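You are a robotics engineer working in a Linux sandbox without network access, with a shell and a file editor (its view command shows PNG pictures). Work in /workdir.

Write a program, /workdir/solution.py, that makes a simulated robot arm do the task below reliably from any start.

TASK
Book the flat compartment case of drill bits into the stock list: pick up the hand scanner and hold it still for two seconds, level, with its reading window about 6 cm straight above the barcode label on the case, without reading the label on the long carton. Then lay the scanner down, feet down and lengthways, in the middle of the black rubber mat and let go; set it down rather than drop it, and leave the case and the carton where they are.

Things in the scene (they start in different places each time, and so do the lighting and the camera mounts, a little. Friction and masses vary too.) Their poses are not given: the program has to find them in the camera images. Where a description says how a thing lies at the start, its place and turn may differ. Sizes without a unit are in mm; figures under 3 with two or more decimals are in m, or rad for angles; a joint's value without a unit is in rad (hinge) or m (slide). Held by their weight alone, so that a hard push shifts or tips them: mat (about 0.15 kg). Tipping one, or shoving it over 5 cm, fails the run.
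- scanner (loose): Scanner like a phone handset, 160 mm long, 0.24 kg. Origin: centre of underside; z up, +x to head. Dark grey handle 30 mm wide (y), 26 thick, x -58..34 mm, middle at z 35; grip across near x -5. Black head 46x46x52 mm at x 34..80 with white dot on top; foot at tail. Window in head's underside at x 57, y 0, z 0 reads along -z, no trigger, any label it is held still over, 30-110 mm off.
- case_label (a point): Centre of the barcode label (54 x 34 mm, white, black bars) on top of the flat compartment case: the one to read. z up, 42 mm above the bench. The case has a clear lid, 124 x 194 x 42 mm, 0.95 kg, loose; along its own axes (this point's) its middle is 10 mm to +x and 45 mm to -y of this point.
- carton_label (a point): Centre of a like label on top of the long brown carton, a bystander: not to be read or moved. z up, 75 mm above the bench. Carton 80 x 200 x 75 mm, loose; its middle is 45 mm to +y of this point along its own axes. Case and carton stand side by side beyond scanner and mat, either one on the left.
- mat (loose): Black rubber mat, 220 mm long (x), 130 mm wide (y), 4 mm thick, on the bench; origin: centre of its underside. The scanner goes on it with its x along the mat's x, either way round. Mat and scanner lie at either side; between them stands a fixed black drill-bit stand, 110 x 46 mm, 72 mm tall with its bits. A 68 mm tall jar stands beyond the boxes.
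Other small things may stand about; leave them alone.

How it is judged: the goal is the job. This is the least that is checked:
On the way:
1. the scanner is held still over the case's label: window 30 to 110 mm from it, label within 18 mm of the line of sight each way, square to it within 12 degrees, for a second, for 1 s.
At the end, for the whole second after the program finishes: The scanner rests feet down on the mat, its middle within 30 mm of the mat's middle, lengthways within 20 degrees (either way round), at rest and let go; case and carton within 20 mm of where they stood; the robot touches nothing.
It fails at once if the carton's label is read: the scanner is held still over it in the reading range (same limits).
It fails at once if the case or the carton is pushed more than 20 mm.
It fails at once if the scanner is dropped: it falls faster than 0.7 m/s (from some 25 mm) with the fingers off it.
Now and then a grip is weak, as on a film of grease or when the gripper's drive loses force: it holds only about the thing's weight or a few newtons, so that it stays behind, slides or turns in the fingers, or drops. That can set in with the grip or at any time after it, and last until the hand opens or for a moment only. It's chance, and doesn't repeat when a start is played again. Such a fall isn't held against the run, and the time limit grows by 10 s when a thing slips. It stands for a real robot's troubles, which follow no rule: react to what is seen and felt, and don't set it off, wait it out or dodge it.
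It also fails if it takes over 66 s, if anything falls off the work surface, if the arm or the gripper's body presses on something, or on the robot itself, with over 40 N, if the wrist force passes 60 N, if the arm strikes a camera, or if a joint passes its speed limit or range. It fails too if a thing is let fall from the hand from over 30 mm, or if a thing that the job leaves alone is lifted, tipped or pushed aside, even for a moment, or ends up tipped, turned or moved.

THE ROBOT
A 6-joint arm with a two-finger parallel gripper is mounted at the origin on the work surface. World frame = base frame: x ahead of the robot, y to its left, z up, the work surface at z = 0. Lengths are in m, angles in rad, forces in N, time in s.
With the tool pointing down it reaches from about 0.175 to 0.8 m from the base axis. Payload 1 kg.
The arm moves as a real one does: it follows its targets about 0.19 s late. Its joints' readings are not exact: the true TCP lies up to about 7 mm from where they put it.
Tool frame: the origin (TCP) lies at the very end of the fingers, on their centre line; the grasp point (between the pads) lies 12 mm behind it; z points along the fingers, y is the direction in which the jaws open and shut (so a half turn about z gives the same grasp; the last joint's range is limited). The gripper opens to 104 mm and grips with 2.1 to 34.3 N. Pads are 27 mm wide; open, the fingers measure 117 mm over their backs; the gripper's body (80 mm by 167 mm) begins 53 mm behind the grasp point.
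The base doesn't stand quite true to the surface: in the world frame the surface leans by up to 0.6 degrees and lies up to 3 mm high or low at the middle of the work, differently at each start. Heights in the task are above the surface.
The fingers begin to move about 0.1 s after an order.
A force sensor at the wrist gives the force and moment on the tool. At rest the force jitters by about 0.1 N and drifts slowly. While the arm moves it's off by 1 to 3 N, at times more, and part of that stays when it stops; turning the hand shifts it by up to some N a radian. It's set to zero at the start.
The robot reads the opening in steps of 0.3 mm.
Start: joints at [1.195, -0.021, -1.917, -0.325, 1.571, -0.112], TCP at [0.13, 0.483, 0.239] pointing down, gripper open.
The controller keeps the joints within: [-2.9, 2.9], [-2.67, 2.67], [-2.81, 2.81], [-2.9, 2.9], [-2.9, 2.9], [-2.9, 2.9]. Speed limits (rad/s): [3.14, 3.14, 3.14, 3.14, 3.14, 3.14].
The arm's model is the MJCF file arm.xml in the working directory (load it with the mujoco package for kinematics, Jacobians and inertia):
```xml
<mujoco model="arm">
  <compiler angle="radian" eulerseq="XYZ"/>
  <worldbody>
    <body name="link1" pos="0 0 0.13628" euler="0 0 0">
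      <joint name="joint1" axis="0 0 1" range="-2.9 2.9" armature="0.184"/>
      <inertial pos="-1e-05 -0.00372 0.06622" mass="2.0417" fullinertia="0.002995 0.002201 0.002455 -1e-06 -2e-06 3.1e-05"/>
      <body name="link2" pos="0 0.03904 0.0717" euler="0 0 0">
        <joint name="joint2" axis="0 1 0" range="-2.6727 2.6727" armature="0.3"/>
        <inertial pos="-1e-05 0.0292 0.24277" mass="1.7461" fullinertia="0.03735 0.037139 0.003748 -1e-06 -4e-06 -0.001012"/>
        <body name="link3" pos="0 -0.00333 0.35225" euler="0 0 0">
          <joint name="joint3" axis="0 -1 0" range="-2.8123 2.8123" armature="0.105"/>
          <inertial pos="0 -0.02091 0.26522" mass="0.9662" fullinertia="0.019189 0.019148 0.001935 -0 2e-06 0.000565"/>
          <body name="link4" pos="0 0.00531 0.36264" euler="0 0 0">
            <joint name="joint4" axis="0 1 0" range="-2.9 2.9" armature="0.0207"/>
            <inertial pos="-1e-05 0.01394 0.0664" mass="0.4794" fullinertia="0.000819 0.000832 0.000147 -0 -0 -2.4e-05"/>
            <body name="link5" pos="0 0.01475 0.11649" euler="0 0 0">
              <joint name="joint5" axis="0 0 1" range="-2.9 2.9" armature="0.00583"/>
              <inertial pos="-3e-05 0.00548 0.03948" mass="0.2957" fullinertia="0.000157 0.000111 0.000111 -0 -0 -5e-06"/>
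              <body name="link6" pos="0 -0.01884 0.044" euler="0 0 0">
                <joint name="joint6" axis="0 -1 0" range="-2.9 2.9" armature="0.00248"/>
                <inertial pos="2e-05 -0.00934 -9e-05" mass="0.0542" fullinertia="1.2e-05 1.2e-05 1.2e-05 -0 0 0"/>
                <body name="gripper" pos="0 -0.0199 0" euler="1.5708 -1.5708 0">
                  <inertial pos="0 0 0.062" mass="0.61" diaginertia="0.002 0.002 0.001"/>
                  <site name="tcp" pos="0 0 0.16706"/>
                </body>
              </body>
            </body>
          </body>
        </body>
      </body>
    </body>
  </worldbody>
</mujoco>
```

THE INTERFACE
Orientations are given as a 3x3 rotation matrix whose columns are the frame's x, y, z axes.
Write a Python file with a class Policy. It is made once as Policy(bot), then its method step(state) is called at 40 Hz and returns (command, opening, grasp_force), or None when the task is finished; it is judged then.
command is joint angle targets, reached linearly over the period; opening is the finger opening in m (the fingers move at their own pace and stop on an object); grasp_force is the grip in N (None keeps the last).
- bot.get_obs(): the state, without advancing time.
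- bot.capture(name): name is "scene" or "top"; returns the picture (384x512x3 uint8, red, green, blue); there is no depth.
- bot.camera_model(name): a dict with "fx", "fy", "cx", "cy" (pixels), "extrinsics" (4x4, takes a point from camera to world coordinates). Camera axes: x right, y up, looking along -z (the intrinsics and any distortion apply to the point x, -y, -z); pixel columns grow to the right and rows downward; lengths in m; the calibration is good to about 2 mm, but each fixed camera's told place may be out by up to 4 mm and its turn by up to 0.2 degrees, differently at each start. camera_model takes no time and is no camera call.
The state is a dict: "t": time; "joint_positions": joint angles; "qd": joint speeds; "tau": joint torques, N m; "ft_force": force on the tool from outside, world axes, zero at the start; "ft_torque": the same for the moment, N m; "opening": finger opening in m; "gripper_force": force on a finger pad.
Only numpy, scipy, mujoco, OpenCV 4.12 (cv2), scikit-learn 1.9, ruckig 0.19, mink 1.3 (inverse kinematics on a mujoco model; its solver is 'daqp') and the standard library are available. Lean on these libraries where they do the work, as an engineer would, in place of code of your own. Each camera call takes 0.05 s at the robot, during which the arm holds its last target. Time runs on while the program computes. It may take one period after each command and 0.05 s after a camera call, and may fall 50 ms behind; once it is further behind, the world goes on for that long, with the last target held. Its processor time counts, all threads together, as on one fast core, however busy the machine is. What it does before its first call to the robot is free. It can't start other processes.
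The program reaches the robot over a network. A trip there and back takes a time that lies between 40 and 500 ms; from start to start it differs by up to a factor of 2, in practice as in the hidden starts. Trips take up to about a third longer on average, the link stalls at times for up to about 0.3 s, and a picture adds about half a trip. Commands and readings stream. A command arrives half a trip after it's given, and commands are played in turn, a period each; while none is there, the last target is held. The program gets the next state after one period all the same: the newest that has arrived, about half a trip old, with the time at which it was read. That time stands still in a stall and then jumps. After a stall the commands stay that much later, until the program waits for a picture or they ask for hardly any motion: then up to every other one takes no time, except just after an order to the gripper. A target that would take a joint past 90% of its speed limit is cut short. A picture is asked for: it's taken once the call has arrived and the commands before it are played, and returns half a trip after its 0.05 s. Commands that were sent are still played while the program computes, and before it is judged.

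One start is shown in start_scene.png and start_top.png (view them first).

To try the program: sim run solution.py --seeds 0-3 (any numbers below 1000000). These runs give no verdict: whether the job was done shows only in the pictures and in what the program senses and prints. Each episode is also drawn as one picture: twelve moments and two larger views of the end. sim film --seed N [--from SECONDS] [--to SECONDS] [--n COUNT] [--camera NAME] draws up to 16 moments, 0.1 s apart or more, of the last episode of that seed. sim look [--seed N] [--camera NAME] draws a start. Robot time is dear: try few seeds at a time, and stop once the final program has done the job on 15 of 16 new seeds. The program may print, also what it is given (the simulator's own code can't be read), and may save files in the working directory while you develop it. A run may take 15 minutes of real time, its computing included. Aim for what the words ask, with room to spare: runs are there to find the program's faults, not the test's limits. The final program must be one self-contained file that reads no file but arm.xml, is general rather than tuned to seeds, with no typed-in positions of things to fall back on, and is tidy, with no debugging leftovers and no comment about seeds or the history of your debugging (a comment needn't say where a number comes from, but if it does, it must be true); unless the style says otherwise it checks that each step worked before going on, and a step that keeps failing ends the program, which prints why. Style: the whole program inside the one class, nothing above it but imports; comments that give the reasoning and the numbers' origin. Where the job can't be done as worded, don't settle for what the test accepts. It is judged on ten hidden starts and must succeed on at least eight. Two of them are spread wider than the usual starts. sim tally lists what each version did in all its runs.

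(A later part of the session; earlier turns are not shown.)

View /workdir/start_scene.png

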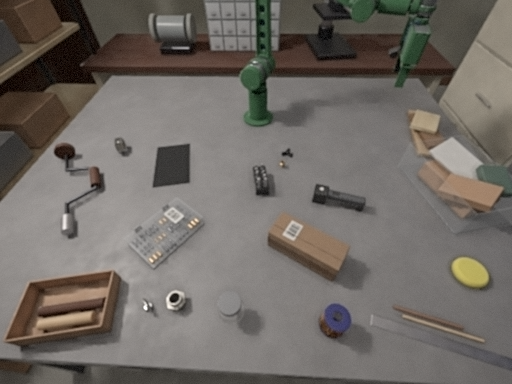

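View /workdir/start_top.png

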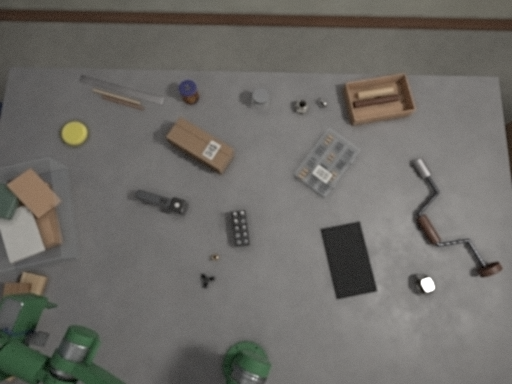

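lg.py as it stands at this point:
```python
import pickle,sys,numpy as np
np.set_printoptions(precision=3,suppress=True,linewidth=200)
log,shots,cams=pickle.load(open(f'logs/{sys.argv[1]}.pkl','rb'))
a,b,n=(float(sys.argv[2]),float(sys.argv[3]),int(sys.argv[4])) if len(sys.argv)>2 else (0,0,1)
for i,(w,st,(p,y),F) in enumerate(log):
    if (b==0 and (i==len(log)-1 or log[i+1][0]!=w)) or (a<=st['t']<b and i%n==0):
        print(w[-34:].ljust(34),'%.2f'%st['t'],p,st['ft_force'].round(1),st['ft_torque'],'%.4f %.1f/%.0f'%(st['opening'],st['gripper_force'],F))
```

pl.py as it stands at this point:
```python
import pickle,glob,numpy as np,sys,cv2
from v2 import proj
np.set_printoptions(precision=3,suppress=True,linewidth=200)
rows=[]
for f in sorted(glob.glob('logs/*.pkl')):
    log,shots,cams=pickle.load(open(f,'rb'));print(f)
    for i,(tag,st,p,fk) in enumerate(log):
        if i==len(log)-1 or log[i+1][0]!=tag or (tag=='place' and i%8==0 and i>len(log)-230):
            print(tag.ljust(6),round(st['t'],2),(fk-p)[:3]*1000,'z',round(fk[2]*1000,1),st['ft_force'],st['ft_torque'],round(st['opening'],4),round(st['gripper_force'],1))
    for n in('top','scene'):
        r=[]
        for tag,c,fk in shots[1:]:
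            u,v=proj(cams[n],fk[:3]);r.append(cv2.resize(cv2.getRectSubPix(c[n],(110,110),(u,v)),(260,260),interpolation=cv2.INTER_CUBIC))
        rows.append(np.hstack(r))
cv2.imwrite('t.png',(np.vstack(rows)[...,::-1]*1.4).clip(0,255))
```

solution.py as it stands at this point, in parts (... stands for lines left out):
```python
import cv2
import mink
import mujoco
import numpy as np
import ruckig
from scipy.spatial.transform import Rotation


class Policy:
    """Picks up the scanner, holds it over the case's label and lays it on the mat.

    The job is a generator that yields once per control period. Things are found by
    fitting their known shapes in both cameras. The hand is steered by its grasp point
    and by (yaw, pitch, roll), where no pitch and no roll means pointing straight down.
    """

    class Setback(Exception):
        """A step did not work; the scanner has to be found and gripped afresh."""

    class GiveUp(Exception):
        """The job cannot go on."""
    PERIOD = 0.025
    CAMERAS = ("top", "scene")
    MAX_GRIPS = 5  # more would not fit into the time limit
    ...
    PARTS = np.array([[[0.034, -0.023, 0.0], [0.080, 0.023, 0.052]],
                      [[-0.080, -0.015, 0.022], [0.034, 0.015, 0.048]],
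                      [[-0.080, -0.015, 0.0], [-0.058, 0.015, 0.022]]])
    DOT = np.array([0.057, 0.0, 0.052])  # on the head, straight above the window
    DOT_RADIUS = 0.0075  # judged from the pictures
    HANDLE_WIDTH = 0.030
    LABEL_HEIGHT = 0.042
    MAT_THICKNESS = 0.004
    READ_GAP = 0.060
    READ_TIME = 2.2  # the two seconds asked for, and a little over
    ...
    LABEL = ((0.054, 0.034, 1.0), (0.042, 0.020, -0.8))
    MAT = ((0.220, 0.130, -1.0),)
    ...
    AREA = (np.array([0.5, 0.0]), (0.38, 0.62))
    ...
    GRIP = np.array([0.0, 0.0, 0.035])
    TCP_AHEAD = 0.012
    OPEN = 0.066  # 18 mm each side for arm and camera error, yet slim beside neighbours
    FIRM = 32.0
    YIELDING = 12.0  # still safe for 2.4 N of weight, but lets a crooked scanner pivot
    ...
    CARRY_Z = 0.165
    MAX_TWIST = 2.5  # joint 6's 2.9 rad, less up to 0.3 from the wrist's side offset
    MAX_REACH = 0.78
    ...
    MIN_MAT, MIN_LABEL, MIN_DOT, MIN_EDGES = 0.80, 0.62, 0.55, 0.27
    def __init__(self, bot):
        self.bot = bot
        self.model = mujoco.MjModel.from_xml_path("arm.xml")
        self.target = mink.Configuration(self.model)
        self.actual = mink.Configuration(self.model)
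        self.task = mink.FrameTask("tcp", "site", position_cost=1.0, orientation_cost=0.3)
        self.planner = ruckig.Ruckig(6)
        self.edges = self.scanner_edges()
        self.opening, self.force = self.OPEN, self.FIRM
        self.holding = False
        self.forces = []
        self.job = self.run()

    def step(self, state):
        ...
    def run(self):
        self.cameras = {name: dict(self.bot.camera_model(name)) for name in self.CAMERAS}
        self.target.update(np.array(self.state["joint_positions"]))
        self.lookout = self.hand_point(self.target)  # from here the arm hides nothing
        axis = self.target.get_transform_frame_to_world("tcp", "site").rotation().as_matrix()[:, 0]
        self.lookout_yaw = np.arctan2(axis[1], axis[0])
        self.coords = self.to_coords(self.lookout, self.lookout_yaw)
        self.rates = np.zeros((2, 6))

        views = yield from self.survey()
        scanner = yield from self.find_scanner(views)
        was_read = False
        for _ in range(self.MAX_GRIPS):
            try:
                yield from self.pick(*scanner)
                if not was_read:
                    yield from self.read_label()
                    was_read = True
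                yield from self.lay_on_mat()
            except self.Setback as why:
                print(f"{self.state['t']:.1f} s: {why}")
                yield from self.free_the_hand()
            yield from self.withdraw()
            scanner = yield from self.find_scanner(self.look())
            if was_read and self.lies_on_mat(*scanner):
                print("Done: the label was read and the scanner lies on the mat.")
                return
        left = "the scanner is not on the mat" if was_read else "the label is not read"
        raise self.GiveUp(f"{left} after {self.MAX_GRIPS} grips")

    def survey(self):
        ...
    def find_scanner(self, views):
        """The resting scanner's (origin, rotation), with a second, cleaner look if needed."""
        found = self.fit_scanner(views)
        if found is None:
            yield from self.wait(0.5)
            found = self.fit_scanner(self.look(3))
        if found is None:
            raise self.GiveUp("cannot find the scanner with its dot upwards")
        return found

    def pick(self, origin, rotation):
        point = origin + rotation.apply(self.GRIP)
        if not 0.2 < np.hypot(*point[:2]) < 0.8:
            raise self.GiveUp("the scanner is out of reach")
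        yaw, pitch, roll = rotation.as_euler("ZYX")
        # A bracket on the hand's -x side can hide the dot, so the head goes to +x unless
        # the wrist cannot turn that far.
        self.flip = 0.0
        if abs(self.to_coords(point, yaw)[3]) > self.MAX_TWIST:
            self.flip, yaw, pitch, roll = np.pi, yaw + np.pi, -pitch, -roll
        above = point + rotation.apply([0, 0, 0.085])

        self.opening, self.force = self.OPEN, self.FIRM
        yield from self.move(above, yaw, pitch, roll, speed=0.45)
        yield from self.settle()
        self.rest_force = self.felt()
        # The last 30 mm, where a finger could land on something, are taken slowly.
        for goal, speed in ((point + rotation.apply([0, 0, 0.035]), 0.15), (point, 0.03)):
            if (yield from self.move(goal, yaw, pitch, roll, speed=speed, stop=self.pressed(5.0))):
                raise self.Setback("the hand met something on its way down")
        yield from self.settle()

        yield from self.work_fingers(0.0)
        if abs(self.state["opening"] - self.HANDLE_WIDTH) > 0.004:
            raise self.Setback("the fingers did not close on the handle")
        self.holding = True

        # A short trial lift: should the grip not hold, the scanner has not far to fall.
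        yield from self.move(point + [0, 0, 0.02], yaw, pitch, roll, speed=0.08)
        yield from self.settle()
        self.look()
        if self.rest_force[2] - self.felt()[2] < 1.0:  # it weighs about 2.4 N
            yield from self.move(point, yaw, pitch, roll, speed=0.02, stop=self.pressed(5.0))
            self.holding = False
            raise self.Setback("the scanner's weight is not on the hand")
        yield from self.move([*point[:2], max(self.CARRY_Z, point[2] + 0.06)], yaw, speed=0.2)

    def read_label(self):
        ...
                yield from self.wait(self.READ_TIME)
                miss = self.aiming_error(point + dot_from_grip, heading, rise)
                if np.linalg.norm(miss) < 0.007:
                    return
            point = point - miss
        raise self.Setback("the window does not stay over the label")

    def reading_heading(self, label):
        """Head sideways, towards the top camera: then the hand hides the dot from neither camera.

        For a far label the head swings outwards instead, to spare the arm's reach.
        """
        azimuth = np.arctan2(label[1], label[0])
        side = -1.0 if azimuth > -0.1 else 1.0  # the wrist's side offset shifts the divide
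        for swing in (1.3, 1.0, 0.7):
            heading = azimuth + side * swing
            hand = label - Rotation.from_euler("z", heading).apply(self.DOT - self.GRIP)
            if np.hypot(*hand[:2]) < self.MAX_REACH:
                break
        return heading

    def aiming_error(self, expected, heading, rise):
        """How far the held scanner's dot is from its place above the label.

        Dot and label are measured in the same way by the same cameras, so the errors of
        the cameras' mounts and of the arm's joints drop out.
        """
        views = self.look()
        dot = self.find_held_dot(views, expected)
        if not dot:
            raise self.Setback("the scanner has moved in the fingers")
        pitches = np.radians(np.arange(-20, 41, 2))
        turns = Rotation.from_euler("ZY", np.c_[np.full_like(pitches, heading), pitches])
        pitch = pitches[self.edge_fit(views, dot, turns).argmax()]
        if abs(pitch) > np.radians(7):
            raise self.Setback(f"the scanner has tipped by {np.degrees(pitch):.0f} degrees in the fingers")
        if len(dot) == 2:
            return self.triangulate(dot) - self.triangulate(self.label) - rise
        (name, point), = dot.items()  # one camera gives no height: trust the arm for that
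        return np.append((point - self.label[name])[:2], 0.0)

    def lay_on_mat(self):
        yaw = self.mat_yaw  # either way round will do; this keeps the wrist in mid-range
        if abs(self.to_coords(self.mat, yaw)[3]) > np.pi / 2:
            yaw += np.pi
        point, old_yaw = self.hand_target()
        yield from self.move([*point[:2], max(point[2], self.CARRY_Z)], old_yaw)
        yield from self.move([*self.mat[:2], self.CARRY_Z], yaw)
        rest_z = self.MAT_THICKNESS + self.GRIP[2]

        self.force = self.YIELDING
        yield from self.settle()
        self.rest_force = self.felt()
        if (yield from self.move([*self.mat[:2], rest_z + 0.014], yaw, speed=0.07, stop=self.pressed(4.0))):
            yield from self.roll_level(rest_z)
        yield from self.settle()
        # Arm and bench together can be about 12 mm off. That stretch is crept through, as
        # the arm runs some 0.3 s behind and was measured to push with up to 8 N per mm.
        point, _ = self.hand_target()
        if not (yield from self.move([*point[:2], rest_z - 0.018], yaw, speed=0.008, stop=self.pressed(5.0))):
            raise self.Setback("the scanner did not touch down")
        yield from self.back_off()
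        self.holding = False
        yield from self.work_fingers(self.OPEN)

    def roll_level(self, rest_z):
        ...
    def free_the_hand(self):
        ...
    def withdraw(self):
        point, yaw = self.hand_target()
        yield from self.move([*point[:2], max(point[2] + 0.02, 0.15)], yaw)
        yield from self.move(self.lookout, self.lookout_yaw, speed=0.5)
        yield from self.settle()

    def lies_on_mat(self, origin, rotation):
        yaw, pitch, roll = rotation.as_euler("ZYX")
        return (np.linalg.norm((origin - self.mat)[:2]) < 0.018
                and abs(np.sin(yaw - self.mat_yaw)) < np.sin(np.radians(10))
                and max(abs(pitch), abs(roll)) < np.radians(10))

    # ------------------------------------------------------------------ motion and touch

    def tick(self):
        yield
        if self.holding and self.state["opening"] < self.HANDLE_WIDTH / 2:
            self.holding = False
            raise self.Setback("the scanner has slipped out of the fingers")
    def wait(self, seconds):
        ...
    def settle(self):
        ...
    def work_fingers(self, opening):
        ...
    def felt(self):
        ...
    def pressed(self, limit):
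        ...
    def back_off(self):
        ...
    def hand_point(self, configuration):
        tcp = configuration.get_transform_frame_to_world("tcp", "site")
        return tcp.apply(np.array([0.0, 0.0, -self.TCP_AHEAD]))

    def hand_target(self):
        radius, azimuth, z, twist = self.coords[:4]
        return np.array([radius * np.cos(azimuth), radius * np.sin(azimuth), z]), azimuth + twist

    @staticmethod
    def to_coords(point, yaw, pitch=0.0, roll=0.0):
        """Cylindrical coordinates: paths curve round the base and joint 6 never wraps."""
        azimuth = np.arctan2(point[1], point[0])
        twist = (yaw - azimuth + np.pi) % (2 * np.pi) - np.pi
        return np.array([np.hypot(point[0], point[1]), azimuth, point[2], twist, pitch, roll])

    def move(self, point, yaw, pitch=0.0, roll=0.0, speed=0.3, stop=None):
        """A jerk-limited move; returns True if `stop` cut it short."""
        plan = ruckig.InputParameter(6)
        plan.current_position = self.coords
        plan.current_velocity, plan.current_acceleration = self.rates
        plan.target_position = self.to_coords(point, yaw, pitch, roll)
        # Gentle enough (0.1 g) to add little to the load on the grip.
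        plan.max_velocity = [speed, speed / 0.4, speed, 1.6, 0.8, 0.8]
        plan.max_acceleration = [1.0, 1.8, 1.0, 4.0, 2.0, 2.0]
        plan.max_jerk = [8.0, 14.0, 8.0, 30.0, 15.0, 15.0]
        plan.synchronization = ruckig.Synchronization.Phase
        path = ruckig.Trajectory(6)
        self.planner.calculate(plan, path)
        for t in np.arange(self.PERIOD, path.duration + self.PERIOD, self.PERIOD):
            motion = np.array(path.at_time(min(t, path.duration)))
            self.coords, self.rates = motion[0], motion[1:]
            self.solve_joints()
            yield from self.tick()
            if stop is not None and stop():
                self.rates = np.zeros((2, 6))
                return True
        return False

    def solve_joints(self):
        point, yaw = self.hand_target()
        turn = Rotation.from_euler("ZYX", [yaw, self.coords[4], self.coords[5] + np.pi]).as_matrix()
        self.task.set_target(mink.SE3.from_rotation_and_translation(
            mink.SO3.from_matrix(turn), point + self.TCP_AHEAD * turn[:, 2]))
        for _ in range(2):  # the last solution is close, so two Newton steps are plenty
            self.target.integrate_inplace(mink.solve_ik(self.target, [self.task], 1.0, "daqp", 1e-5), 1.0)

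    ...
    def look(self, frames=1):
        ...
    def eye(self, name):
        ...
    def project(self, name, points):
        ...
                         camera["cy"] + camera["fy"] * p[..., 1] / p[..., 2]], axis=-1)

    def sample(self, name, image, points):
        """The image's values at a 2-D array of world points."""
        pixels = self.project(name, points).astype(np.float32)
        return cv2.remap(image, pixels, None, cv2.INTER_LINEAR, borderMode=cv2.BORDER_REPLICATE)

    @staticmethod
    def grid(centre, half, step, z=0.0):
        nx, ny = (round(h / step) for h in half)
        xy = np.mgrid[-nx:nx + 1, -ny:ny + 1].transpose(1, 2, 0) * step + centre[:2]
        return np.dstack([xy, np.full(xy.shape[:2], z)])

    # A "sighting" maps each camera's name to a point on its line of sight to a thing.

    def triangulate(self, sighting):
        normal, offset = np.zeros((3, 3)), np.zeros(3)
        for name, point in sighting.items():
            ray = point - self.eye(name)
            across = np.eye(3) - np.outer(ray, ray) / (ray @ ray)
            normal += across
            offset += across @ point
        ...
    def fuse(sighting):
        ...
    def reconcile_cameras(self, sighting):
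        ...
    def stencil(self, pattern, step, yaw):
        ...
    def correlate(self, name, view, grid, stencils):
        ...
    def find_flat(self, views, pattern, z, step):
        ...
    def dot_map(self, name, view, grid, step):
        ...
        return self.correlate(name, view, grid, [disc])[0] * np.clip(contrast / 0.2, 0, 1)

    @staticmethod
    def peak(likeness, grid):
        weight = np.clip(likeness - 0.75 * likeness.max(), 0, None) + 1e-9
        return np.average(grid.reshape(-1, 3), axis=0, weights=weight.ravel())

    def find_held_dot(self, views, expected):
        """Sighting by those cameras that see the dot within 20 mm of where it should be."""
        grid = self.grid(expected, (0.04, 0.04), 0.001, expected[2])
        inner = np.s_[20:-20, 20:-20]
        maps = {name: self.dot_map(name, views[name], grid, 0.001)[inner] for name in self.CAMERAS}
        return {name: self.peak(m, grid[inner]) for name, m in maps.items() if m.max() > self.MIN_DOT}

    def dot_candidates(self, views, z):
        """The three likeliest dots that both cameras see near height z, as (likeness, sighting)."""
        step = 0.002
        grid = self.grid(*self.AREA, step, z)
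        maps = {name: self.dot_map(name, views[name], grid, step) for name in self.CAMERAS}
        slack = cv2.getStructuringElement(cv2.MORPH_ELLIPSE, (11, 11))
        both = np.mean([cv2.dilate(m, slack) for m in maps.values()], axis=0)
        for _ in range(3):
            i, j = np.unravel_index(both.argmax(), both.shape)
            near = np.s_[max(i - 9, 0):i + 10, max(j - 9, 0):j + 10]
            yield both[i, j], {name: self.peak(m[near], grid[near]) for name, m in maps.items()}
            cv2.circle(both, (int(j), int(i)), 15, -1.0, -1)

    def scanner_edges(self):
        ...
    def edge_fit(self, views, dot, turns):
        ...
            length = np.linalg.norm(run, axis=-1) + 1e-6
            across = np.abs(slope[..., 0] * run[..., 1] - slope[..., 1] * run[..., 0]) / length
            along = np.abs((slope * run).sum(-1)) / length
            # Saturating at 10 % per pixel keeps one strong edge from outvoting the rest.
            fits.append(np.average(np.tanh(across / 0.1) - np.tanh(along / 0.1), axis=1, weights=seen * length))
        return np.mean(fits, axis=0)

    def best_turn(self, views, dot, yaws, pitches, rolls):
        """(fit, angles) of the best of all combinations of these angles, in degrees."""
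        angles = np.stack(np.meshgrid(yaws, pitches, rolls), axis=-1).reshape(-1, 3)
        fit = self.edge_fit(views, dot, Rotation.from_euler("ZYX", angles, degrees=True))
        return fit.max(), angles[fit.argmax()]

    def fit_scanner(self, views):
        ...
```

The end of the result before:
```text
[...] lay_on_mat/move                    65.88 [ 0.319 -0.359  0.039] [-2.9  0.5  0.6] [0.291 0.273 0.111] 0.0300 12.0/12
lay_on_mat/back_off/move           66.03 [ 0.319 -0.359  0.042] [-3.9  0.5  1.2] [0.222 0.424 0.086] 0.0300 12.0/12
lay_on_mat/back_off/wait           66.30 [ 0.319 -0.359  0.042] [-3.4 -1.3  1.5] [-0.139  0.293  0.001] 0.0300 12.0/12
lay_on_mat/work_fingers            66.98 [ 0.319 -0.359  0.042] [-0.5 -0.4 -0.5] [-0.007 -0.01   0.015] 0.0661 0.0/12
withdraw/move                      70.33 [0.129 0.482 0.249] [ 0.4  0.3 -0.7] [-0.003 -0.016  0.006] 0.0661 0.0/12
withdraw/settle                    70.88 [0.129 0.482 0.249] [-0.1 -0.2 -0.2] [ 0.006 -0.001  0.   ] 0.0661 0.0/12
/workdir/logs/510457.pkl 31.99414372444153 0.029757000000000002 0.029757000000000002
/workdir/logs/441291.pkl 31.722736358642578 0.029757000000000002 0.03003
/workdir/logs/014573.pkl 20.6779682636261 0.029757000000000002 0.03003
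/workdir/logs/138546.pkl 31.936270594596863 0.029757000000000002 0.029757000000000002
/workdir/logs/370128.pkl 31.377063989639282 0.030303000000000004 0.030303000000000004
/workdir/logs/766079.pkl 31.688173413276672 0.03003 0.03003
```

```bash
cd /workdir; python - <<'E'
import pickle,glob,numpy as np
for f in glob.glob('/workdir/logs/*'):
    log=pickle.load(open(f,'rb'))[0]
    print(f,[(round(l[1]['t'],2),round(l[1]['gripper_force'],1)) for l in log if l[0].startswith(('read','lay','pick/move','pick/settle')) and 0<l[1]['gripper_force']<.85*l[3] ][:30])
E
python lg.py 014573 12.5 16 3
```

```text
/workdir/logs/510457.pkl [(6.99, 26.8), (7.03, 25.6), (7.05, 25.4), (7.08, 25.3), (7.1, 25.3), (7.12, 25.3), (7.15, 25.3), (7.17, 25.3), (7.2, 25.3), (7.22, 25.3), (7.26, 25.3), (7.28, 25.3), (7.3, 25.3), (7.33, 25.3), (31.07, 11.7), (31.09, 11.7), (31.12, 11.7), (31.14, 11.7), (31.17, 11.7), (31.19, 11.7), (31.22, 11.7), (31.24, 11.7), (31.27, 11.7), (31.3, 11.7), (31.32, 11.7), (31.35, 11.7), (31.37, 11.7), (31.39, 11.7), (31.42, 11.7), (31.44, 11.7)]
/workdir/logs/441291.pkl []
/workdir/logs/014573.pkl [(13.51, 23.1), (13.53, 20.7), (50.53, 0.2)]
/workdir/logs/138546.pkl []
/workdir/logs/370128.pkl []
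/workdir/logs/766079.pkl []
read_label/settle                  12.53 [ 0.573 -0.254  0.137] [ 0.1 -0.3 -2.6] [ 0.008  0.016 -0.007] 0.0298 31.9/32
read_label/settle                  12.61 [ 0.573 -0.254  0.137] [ 0.2  0.6 -2.6] [0.01  0.001 0.002] 0.0298 31.9/32
read_label/settle                  12.68 [ 0.573 -0.254  0.137] [ 0.7  0.4 -2.7] [-0.003  0.002  0.01 ] 0.0298 31.9/32
read_label/settle                  12.76 [ 0.573 -0.254  0.137] [-0.1  0.3 -2.4] [-0.013  0.007  0.002] 0.0298 31.9/32
read_label/settle                  12.83 [ 0.573 -0.254  0.137] [ 0.3 -0.1 -2.6] [-0.009  0.011  0.002] 0.0298 31.9/32
read_label/settle                  12.91 [ 0.573 -0.254  0.137] [-0.  -0.1 -2.4] [-0.002  0.013 -0.001] 0.0298 31.9/32
read_label/move                    12.98 [ 0.573 -0.254  0.137] [ 0.1  0.2 -2. ] [-0.01   0.008 -0.003] 0.0298 31.9/32
read_label/move                    13.38 [ 0.574 -0.253  0.136] [-0.2  0.4 -2.2] [-0.01   0.011  0.006] 0.0298 31.9/32
read_label/move                    13.46 [ 0.577 -0.25   0.135] [-0.   0.2 -2.3] [-0.011  0.029 -0.001] 0.0298 31.9/32
read_label/move                    13.53 [ 0.579 -0.248  0.133] [-0.2  0.1 -1.8] [-0.009  0.006 -0.008] 0.0300 20.7/32
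read_label/move                    13.61 [ 0.58  -0.247  0.133] [-0.   0.1 -2.2] [-0.046  0.022 -0.004] 0.0298 32.0/32
read_label/settle                  13.68 [ 0.58  -0.247  0.133] [-0.6  0.8 -2.4] [0.004 0.024 0.009] 0.0298 32.0/32
read_label/settle                  13.76 [ 0.58  -0.247  0.133] [-0.3 -0.2 -2.8] [-0.005  0.009 -0.006] 0.0298 32.0/32
read_label/settle                  13.83 [ 0.58  -0.247  0.133] [ 0.3  0.2 -2.4] [-0.006  0.001 -0.004] 0.0298 32.0/32
read_label/settle                  13.91 [ 0.58  -0.247  0.133] [ 0.   0.2 -2.7] [-0.01  -0.004 -0.001] 0.0298 32.0/32
read_label/settle                  13.98 [ 0.58  -0.247  0.133] [-0.   0.5 -1.9] [-0.009  0.01   0.003] 0.0298 32.0/32
read_label/settle                  14.06 [ 0.58  -0.247  0.133] [-0.1  0.2 -2.5] [-0.03   0.016  0.001] 0.0298 32.0/32
read_label/settle                  14.13 [ 0.58  -0.247  0.133] [ 0.2  0.4 -2.2] [-0.007  0.012 -0.009] 0.0298 32.0/32
read_label/settle                  14.21 [ 0.58  -0.247  0.133] [ 0.1  0.2 -2.2] [ 0.004  0.003 -0.003] 0.0298 32.0/32
read_label/settle                  14.27 [ 0.58  -0.247  0.133] [-0.1 -0.1 -2.5] [-0.082  0.039  0.   ] 0.0298 32.0/32
read_label/settle                  14.36 [ 0.58  -0.247  0.133] [-0.   0.2 -2.4] [-0.003  0.005  0.003] 0.0298 32.0/32
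read_label/settle                  14.43 [ 0.58  -0.247  0.133] [ 0.1  0.2 -2.3] [0.006 0.014 0.002] 0.0298 32.0/32
read_label/settle                  14.50 [ 0.58  -0.247  0.133] [-0.1  0.1 -2.3] [-0.003  0.005  0.002] 0.0298 32.0/32
read_label/settle                  14.58 [ 0.58  -0.247  0.133] [ 0.2  0.4 -2.3] [-0.     0.02   0.005] 0.0298 32.0/32
read_label/move                    14.97 [ 0.58  -0.247  0.134] [ 0.1  0.2 -2.4] [ 0.008  0.012 -0.002] 0.0298 32.0/32
read_label/move                    15.03 [ 0.58  -0.247  0.136] [ 0.   0.5 -2.4] [-0.005  0.009 -0.003] 0.0298 32.0/32
read_label/move                    15.12 [ 0.58  -0.247  0.138] [ 0.   0.3 -2.5] [-0.003  0.008  0.003] 0.0298 32.0/32
read_label/settle                  15.20 [ 0.58  -0.247  0.138] [ 0.2 -0.  -2.3] [-0.017  0.007 -0.002] 0.0298 32.0/32
read_label/settle                  15.27 [ 0.58  -0.247  0.138] [-0.   0.1 -2.6] [-0.001  0.008  0.006] 0.0298 32.0/32
read_label/settle                  15.35 [ 0.58  -0.247  0.138] [ 0.2 -0.4 -2.6] [-0.006  0.011 -0.002] 0.0298 32.0/32
read_label/settle                  15.43 [ 0.58  -0.247  0.138] [-0.   0.4 -2.1] [-0.008  0.015 -0.004] 0.0298 32.0/32
read_label/settle                  15.50 [ 0.58  -0.247  0.138] [-0.1  0.3 -2.4] [-0.01   0.011  0.003] 0.0298 32.0/32
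free_the_hand/lay_on_mat/move      15.57 [ 0.58  -0.247  0.138] [-0.   0.1 -2.4] [-0.005  0.012  0.001] 0.0298 32.0/32
free_the_hand/lay_on_mat/move      15.98 [ 0.58  -0.247  0.139] [ 0.   0.1 -2.3] [-0.005  0.015  0.001] 0.0298 32.0/32
free_the_hand/lay_on_mat/move      15.98 [ 0.58  -0.247  0.144] [ 0.   0.1 -2.3] [-0.005  0.015  0.001] 0.0298 32.0/32
```

```bash
cd /workdir; python lg.py 510457 6.2 7.7 3;python lg.py 510457 30.2 31.9 3
```

```text
pick/settle                        6.25 [ 0.36  -0.3    0.035] [-0.2  0.1  0.2] [-0.009 -0.015  0.002] 0.0661 0.0/32
pick/settle                        6.33 [ 0.36  -0.3    0.035] [-0.2 -0.1  0.1] [-0.002 -0.012 -0.002] 0.0661 0.0/32
pick/work_fingers                  6.39 [ 0.36  -0.3    0.035] [-0.5  0.2  0.3] [-0.014 -0.016 -0.005] 0.0661 0.0/32
pick/work_fingers                  6.48 [ 0.36  -0.3    0.035] [-0.4  0.3  0.2] [-0.017 -0.016 -0.005] 0.0661 0.0/32
pick/work_fingers                  6.56 [ 0.36  -0.3    0.035] [-0.3  0.2  0.3] [-0.012 -0.013  0.004] 0.0661 0.0/32
pick/work_fingers                  6.62 [ 0.36  -0.3    0.035] [-0.4  0.3  0.4] [-0.022 -0.014 -0.01 ] 0.0614 0.0/32
pick/work_fingers                  6.71 [ 0.36  -0.3    0.035] [-0.1  0.3  0.1] [-0.017 -0.021  0.005] 0.0418 0.0/32
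pick/work_fingers                  6.78 [ 0.36  -0.3    0.035] [-0.5 -1.1  0. ] [-0.24  -0.021  0.04 ] 0.0298 32.0/32
pick/work_fingers                  6.85 [ 0.36  -0.3    0.035] [ 0.   0.5 -0.2] [ 0.06  -0.058  0.   ] 0.0298 32.0/32
pick/move                          6.93 [ 0.36  -0.3    0.035] [ 0.   0.4 -0.1] [ 0.046 -0.047  0.003] 0.0298 32.0/32
pick/move                          6.99 [ 0.36  -0.3    0.036] [ 0.1  0.1 -0.4] [-0.006 -0.035 -0.003] 0.0298 26.8/32
pick/move                          7.08 [ 0.36  -0.3    0.041] [-0.1  0.3 -0.4] [ 0.003 -0.028 -0.001] 0.0298 25.3/32
pick/move                          7.15 [ 0.36  -0.3    0.047] [ 0.   0.4 -0.3] [-0.006 -0.032 -0.003] 0.0298 25.3/32
pick/move                          7.22 [ 0.36  -0.3    0.052] [-0.1 -0.  -1.9] [-0.065 -0.054  0.004] 0.0298 25.3/32
pick/move                          7.30 [ 0.36  -0.3    0.055] [-0.2 -0.3 -2.4] [-0.02  -0.028  0.008] 0.0298 25.3/32
pick/settle                        7.38 [ 0.36  -0.3    0.055] [-0.3  0.3 -3.2] [0.013 0.03  0.005] 0.0298 32.0/32
pick/settle                        7.46 [ 0.36  -0.3    0.055] [-0.3 -0.2 -2.3] [-0.013  0.014 -0.001] 0.0298 32.0/32
pick/settle                        7.53 [ 0.36  -0.3    0.055] [-0.2  0.  -2.2] [-0.007  0.004 -0.004] 0.0298 32.0/32
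pick/settle                        7.60 [ 0.36  -0.3    0.055] [-0.3 -0.2 -2.1] [-0.013  0.016 -0.   ] 0.0298 32.0/32
pick/settle                        7.67 [ 0.36  -0.3    0.055] [-0.3  0.3 -1.9] [-0.003  0.014  0.002] 0.0298 32.0/32
pick/settle                        30.24 [0.476 0.277 0.03 ] [-0.7  0.1  0.1] [-0.037  0.087 -0.002] 0.0661 0.0/32
pick/settle                        30.32 [0.476 0.277 0.03 ] [-0.7  0.   0.3] [-0.037  0.082 -0.003] 0.0661 0.0/32
pick/work_fingers                  30.40 [0.476 0.277 0.03 ] [-0.5 -0.1  0.2] [-0.036  0.09   0.002] 0.0661 0.0/32
pick/work_fingers                  30.46 [0.476 0.277 0.03 ] [-0.4 -0.1  0.3] [-0.042  0.095 -0.002] 0.0661 0.0/32
pick/work_fingers                  30.54 [0.476 0.277 0.03 ] [-0.4  0.   0.3] [-0.043  0.092 -0.009] 0.0650 0.0/32
pick/work_fingers                  30.61 [0.476 0.277 0.03 ] [-0.5  0.2  0.2] [-0.04   0.092 -0.001] 0.0524 0.0/32
pick/work_fingers                  30.68 [0.476 0.277 0.03 ] [-1.4 -2.7  0.2] [-0.408  0.231 -0.073] 0.0325 0.6/32
pick/work_fingers                  30.77 [0.476 0.277 0.03 ] [-0.2 -0.  -0.6] [-0.115  0.133 -0.004] 0.0311 31.3/32
pick/work_fingers                  30.84 [0.476 0.277 0.03 ] [-0.2  0.2 -0.6] [-0.09   0.133  0.003] 0.0311 31.3/32
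pick/work_fingers                  30.92 [0.476 0.277 0.03 ] [ 1.2  0.2 -1.5] [-0.035  0.062 -0.003] 0.0300 15.0/32
pick/work_fingers                  30.98 [0.476 0.277 0.03 ] [ 0.5 -0.3 -0.9] [-0.078  0.011 -0.019] 0.0300 11.9/32
pick/move                          31.07 [0.476 0.277 0.03 ] [-0.8 -0.1  0.4] [-0.107  0.2   -0.009] 0.0300 11.7/32
pick/move                          31.14 [0.476 0.277 0.031] [-0.7 -0.2  0.6] [-0.113  0.186 -0.011] 0.0300 11.7/32
pick/move                          31.22 [0.476 0.277 0.036] [-0.4  0.1  0.2] [-0.087  0.145 -0.011] 0.0300 11.7/32
pick/move                          31.30 [0.476 0.277 0.042] [-0.6 -0.   0.1] [-0.09   0.153 -0.01 ] 0.0300 11.7/32
pick/move                          31.37 [0.476 0.277 0.047] [ 0.3  0.  -1.2] [-0.036  0.019  0.039] 0.0300 11.7/32
pick/move                          31.44 [0.476 0.277 0.05 ] [-0.5  0.1 -1.9] [-0.092  0.146  0.013] 0.0300 11.7/32
pick/settle                        31.52 [0.476 0.277 0.05 ] [-0.3 -0.  -2.3] [-0.095  0.195 -0.016] 0.0298 32.0/32
pick/settle                        31.57 [0.476 0.277 0.05 ] [-0.3 -0.1 -2.5] [-0.101  0.173 -0.012] 0.0298 32.0/32
pick/settle                        31.67 [0.476 0.277 0.05 ] [-0.5  0.3 -1.9] [-0.022  0.189  0.007] 0.0298 32.0/32
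pick/settle                        31.75 [0.476 0.277 0.05 ] [-0.3  0.3 -1.8] [-0.058  0.184  0.001] 0.0298 32.0/32
pick/settle                        31.82 [0.476 0.277 0.05 ] [-0.3  0.1 -2.2] [-0.068  0.191 -0.008] 0.0298 32.0/32
pick/settle                        31.88 [0.476 0.277 0.05 ] [-0.3  0.2 -2.3] [-0.028  0.208  0.006] 0.0298 32.0/32
```

```bash
cd /workdir; cat > ed.py <<'E'
s=open('solution.py').read()
def cut(a,b,new):
    global s
    i=s.index(a); j=s.index(b,i) if b else len(s)
    s=s[:i]+new+s[j:]
def rep(a,b):
    global s
    assert s.count(a)==1,a
    s=s.replace(a,b)
rep('''by (yaw, pitch, roll), where no pitch and no roll means pointing straight down.
''','''its yaw and pitch, where no pitch means pointing straight down. A "sighting" maps
    a camera's name to a point on that camera's line of sight to a thing.
''')
rep('''    # A "sighting" maps each camera's name to a point on its line of sight to a thing.

''','')
rep("ruckig.Ruckig(6)","ruckig.Ruckig(5)");rep("InputParameter(6)","InputParameter(5)");rep("Trajectory(6)","Trajectory(5)")
s=s.replace("np.zeros((2, 6))","np.zeros((2, 5))").replace("pitch=0.0, roll=0.0","pitch=0.0").replace("yaw, pitch, roll, speed","yaw, pitch, speed")
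rep("twist, pitch, roll]","twist, pitch]");rep("to_coords(point, yaw, pitch, roll)","to_coords(point, yaw, pitch)")
rep("0.8, 0.8]","0.8]");rep("2.0, 2.0]","2.0]");rep("15.0, 15.0]","15.0]");rep("self.coords[5] + np.pi","np.pi")
cut("        self.lookout = ","        self.rates =",'''        tcp = self.target.get_transform_frame_to_world("tcp", "site")
        self.coords = self.to_coords(self.hand_point(self.target), tcp.rotation().compute_yaw_radians())
        self.lookout = self.hand_point(self.target)  # from here the arm hides nothing
''')
rep("self.lies_on_mat(*scanner)","self.lies_on_mat(*scanner[:2])")
rep("(origin, rotation), with a second, cleaner look if needed","(origin, rotation, dot), with a second, cleaner look if needed")
rep("def pick(self, origin, rotation):","def pick(self, origin, rotation, dot):")
rep('''        yaw, pitch, roll = rotation.as_euler("ZYX")
        # A br''','''        yaw, pitch, _ = rotation.as_euler("ZYX")
        # A br''')
rep("self.flip, yaw, pitch, roll = np.pi, yaw + np.pi, -pitch, -roll","self.flip, yaw, pitch = np.pi, yaw + np.pi, -pitch")
cut("        yield from self.move(point + [0, 0, 0.02]","    def reading_heading",'''        lift = np.array([0, 0, 0.02])
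        yield from self.move(point + lift, yaw, pitch, speed=0.08)
        yield from self.settle()
        weight = self.rest_force[2] - self.felt()[2]  # should be about 2.4 N
        if weight < 1.0 or self.head_stayed_down(self.look(), rotation, dot, lift):
            yield from self.move(point, yaw, pitch, speed=0.03, stop=self.pressed(5.0))
            yield from self.settle()
            self.holding = False
            raise self.Setback("the scanner did not come up with the hand")
        yield from self.move([*point[:2], max(self.CARRY_Z, point[2] + 0.06)], yaw, speed=0.2)

    def read_label(self):
        label = self.fuse(self.label)
        heading = self.reading_heading(label)
        yaw = heading + self.flip
        dot_from_grip = Rotation.from_euler("z", heading).apply(self.DOT - self.GRIP)
        goal = label + [0, 0, self.READ_GAP + self.DOT[2]]  # where the dot has to be

        # The first look is taken at carrying height, where a hanging head clears the case.
        yield from self.move([*(goal - dot_from_grip)[:2], self.CARRY_Z], yaw)
        yield from self.settle()
        offset = self.dot_offset(dot_from_grip)
        for _ in range(3):
            yield from self.move(goal - dot_from_grip - offset, yaw, speed=0.1)
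            yield from self.settle()
            aimed_with, offset = offset, self.dot_offset(dot_from_grip)
            if np.linalg.norm(offset - aimed_with) < 0.005:
                # The hold counts only if the aim is still good when it ends.
                yield from self.wait(self.READ_TIME)
                offset = self.dot_offset(dot_from_grip)
                if np.linalg.norm(offset - aimed_with) < 0.007:
                    return
        raise self.Setback("the window does not stay over the label")

''')
cut("    def aiming_error","    def lay_on_mat",'''    def dot_offset(self, dot_from_grip):
        """How far the held scanner's dot is from where the arm believes it to be.

        It is measured from the label, seen in the same way by the same cameras, so the
        errors of their mounts drop out and those of the arm's joints can be corrected.
        """
        expected = self.hand_target()[0] + dot_from_grip
        dot = self.find_held_dot(self.look(), expected)
        if not dot:
            raise self.Setback("the scanner has moved in the fingers")
        if len(dot) == 2:
            from_label = self.triangulate(dot) - self.triangulate(self.label)
        else:  # one camera gives no height, so the arm is trusted for that
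            (name, point), = dot.items()
            from_label = point - self.label[name]
        offset = self.fuse(self.label) + from_label - expected
        # The dot is 57 mm ahead of the grip: each mm that it sinks is a degree of tilt.
        if not -0.007 < offset[2] < 0.012:
            raise self.Setback("the scanner is no longer level in the fingers")
        return offset

''')
cut("        yield from self.move(self.lookout","    # ------------------------------------------------------------------ motion",'''        # The start place or its mirror image, whichever is nearer, clears the cameras' view.
        lookout = self.lookout * [1, np.copysign(1, point[1] * self.lookout[1]), 1]
        yield from self.move(lookout, np.arctan2(lookout[1], lookout[0]), speed=0.5)
        yield from self.settle()

    def lies_on_mat(self, origin, rotation):
        """With about half the task's tolerances of 30 mm and 20 degrees."""
        yaw = rotation.as_euler("ZYX")[0]
        return np.linalg.norm((origin - self.mat)[:2]) < 0.018 and abs(np.sin(yaw - self.mat_yaw)) < 0.2

''')
cut("    @staticmethod\n    def peak","    def find_held_dot",'''    def dot_centre(self, name, view, likeness, grid):
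        """The centre of brightness round the likeliest spot: good to a fraction of a pixel."""
        centre = grid[np.unravel_index(likeness.argmax(), likeness.shape)]
        for _ in range(2):
            patch = self.grid(centre, (0.014, 0.014), 0.001, centre[2])
            inside = np.linalg.norm(patch - centre, axis=-1) < 0.014
            level = self.sample(name, view.min(axis=2), patch)[inside]
            weight = np.clip(level - (0.6 * np.median(level) + 0.4 * level.max()), 0, None) + 1e-9
            centre = np.average(patch[inside], axis=0, weights=weight)
        return centre

''')
rep("{name: self.peak(m, grid[inner]) for name, m in maps.items() if m.max() > self.MIN_DOT}","""{name: self.dot_centre(name, views[name], m, grid[inner])
                for name, m in maps.items() if m.max() > self.MIN_DOT}""")
rep("{name: self.peak(m[near], grid[near]) for name, m in maps.items()}","{name: self.dot_centre(name, views[name], m[near], grid[near]) for name, m in maps.items()}")
cut("    def best_turn",None,'''    def head_stayed_down(self, views, rotation, dot, lift):
        """Did a weak grip let the scanner pivot in the trial lift? That tilts it by 15 degrees.

        Shutting the fingers may have shifted it sideways, so such shifts are tried too.
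        """
        tilts, shifts = (a.ravel() for a in np.meshgrid([0.0, 15.0], np.linspace(-0.012, 0.012, 13)))
        turns = rotation * Rotation.from_euler("y", tilts[:, None], degrees=True)
        lever = self.DOT - self.GRIP
        moved = lift + turns.apply(lever) - rotation.apply(lever) + np.outer(shifts, rotation.apply([0, 1, 0]))
        fit = self.edge_fit(views, {name: point + moved for name, point in dot.items()}, turns)
        return fit[tilts > 0].max() > fit[tilts == 0].max() + 0.03

    def best_turn(self, views, dot, yaws, pitches):
        """(fit, rotation) of the best of all combinations of these angles, in degrees."""
        angles = np.stack(np.meshgrid(yaws, pitches), axis=-1).reshape(-1, 2)
        turns = Rotation.from_euler("ZY", angles, degrees=True)
        fit = self.edge_fit(views, dot, turns)
        return fit.max(), turns[int(fit.argmax())]

    def fit_scanner(self, views):
        """The resting scanner's (origin, rotation, sighting of its dot), or None.

        It normally stands on bench or mat; after a fall it may lie on a box or lean on one.
        """
        yaws = np.arange(0.0, 360.0, 2.0)
        candidates = [(likeness, *self.best_turn(views, dot, yaws, 0.0), dot)
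                      for z in self.DOT[2] + np.array([0.0, 0.025, 0.05, 0.075])
                      for likeness, dot in self.dot_candidates(views, z) if likeness > self.MIN_DOT]
        if not candidates:
            return None
        _, fit, rotation, dot = max(candidates, key=lambda c: c[0] / 2 + c[1])
        point = self.triangulate(dot)
        low = point[2] < self.DOT[2] + 0.018  # too low for the head to be up on a box
        from_mat = Rotation.from_euler("z", -self.mat_yaw).apply(point - self.mat)
        on_mat = (np.abs(from_mat[:2]) < np.array(self.MAT[0][:2]) / 2).all()

        # Leaning on the case tilts it by some 15 degrees, on the carton by some 30. The
        # mat offers nothing to lean on. More freedom always fits a little better, so a
        # slight gain is not believed.
        leaning = False
        if not (low and on_mat):
            pitches = np.arange(12.0, 37.0, 4.0)
            leaning_fit, leant = self.best_turn(views, dot, yaws, pitches if low else np.r_[-pitches, pitches])
            leaning = leaning_fit > fit + 0.06
        if leaning:
            fit, rotation = leaning_fit, leant
        elif low:  # then its known height is truer than the cameras' measure of it
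            z = self.DOT[2] + on_mat * self.MAT_THICKNESS
            point = self.fuse({name: p + (p - self.eye(name)) * (z - p[2]) / (p - self.eye(name))[2]
                               for name, p in dot.items()})
        if fit < self.MIN_EDGES:
            return None
        return point - rotation.apply(self.DOT), rotation, dot
''')
open('solution.py','w').write(s)
E
python ed.py
cat > tl.py <<'E'
from solution import *
import pickle,glob,time,sys
np.set_printoptions(precision=3,suppress=True,linewidth=200)
class P(Policy):
    def edge_fit(s,*a):
        s.f=super().edge_fit(*a); s.fs.append(round(float(s.f.max()),2)); return s.f
p=P(None)
for f in sorted(glob.glob('logs/*.pkl')):
    log,shots,p.cameras=pickle.load(open(f,'rb'));print(f)
    for i,(t,c,(pt,y)) in enumerate(shots):
        V={n:c[n].astype('f4') for n in c};p.fs=[]
        if i==0:
            m,p.mat_yaw,_=p.find_flat(V,p.MAT,.002,.006);p.mat=p.fuse(m);p.label=p.find_flat(V,p.LABEL,.042,.003)[0]
        if pt[2]>.2:
            s=p.fit_scanner(V);print(' rest',s and (s[0],s[1].as_euler('ZYX',True),p.triangulate(s[2])),p.fs)
        elif pt[2]<.1:
            flip=np.pi*(np.cos(y-s[1].as_euler('ZYX')[0])<0);z0=pt[2]-.02
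            r=p.head_stayed_down(V,s[1],s[2],np.array([0,0,.02]));print(' lift',r,p.f[::2].max().round(2),p.f[1::2].max().round(2))
        else:
            e=pt+Rotation.from_euler('z',y+flip).apply(p.DOT-p.GRIP);d=p.find_held_dot(V,e)
            print(' read',len(d),(p.fuse(p.label)+p.triangulate(d)-p.triangulate(p.label)-e)*1000,'diff z %.1f'%(1000*(p.triangulate(d)[2]-p.triangulate(s[2])[2]-pt[2]+z0)))
E
python tl.py
```

```text
logs/014573.pkl
 rest (array([ 0.356, -0.243,  0.   ]), array([-164.,    0.,    0.]), array([ 0.303, -0.258,  0.056])) [0.53, 0.53, 0.46]
 lift False 0.3 0.22
 read 2 [-6.252 -5.895  5.736] diff z 0.9
 read 2 [-6.486 -6.427  1.353] diff z -3.4
 read 2 [-6.428 -5.41   1.052] diff z -3.7
 rest (array([0.502, 0.259, 0.004]), array([-8.,  0.,  0.]), array([0.558, 0.25 , 0.058])) [0.46, 0.43]
 lift False 0.1 0.09
 read 2 [-1.595  1.535  6.088] diff z -0.7
 read 2 [-2.121  1.639  4.966] diff z -1.8
 read 2 [-1.735  1.324  5.439] diff z -1.3
 rest (array([0.51 , 0.259, 0.004]), array([-10.,   0.,   0.]), array([0.566, 0.249, 0.058])) [0.49, 0.47]
logs/138546.pkl
 rest (array([ 0.365, -0.358,  0.   ]), array([12.,  0.,  0.]), array([ 0.42 , -0.347,  0.051])) [0.37, 0.32, 0.28]
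 lift False 0.2 0.18
 read 2 [ 0.4   -0.279  1.815] diff z 1.6
 read 2 [ 0.368 -0.231  1.663] diff z 1.4
 rest (array([0.485, 0.284, 0.004]), array([10.,  0.,  0.]), array([0.542, 0.293, 0.058])) [0.43, 0.42, 0.29]
logs/370128.pkl
 rest (array([ 0.38 , -0.183,  0.   ]), array([102.,   0.,   0.]), array([ 0.37 , -0.127,  0.055])) [0.46, 0.17, 0.38, 0.34]
 lift False 0.29 0.16
 read 2 [ 6.774 -2.92   4.269] diff z 4.2
 read 2 [ 6.466 -2.558  3.809] diff z 3.7
 read 2 [ 6.67  -2.918  3.931] diff z 3.8
 rest (array([0.402, 0.227, 0.004]), array([-4.,  0.,  0.]), array([0.459, 0.222, 0.059])) [0.46, 0.15, 0.44]
logs/441291.pkl
 rest (array([0.415, 0.358, 0.   ]), array([100.,   0.,   0.]), array([0.406, 0.413, 0.054])) [0.41, 0.37, 0.36]
 lift False 0.23 0.11
 read 2 [2.603 0.624 1.695] diff z -0.8
 read 2 [2.497 0.578 1.265] diff z -1.2
 rest (array([ 0.32 , -0.358,  0.004]), array([10.,  0.,  0.]), array([ 0.377, -0.347,  0.058])) [0.43, 0.4]
 lift False 0.13 0.13
 read 2 [1.907 1.793 8.805] diff z 2.4
 read 2 [2.016 2.056 8.537] diff z 2.1
 read 2 [1.895 1.88  8.461] diff z 2.1
 rest (array([ 0.321, -0.36 ,  0.004]), array([12.,  0.,  0.]), array([ 0.378, -0.347,  0.058])) [0.41, 0.4]
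 lift False 0.2 0.16
 rest (array([ 0.306, -0.36 ,  0.004]), array([10.,  0.,  0.]), array([ 0.363, -0.349,  0.058])) [0.44, 0.42]
logs/510457.pkl
 rest (array([ 0.361, -0.3  ,  0.   ]), array([-10.,   0.,   0.]), array([ 0.417, -0.309,  0.054])) [0.37, 0.32, 0.26]
 lift False 0.12 0.13
 read 2 [-0.447  1.223 -0.848] diff z -2.3
 read 2 [-0.456  1.441 -0.884] diff z -2.4
 rest (array([0.47 , 0.273, 0.004]), array([-8.,  0.,  0.]), array([0.527, 0.265, 0.057])) [0.47, 0.18, 0.45, 0.23]
 lift False 0.18 0.2
 rest (array([0.466, 0.275, 0.004]), array([-10.,   0.,   0.]), array([0.523, 0.264, 0.057])) [0.5, 0.48]
logs/766079.pkl
 rest (array([ 0.361, -0.28 ,  0.   ]), array([-56.,   0.,   0.]), array([ 0.393, -0.327,  0.054])) [0.42, 0.13, 0.36, 0.29]
 lift False 0.26 0.15
 read 2 [-0.741  3.071  3.559] diff z 1.7
 read 2 [-0.956  3.029  3.381] diff z 1.6
 rest (array([0.413, 0.274, 0.004]), array([-4.,  0.,  0.]), array([0.47 , 0.27 , 0.058])) [0.42, 0.14, 0.39, 0.21, 0.13]
```

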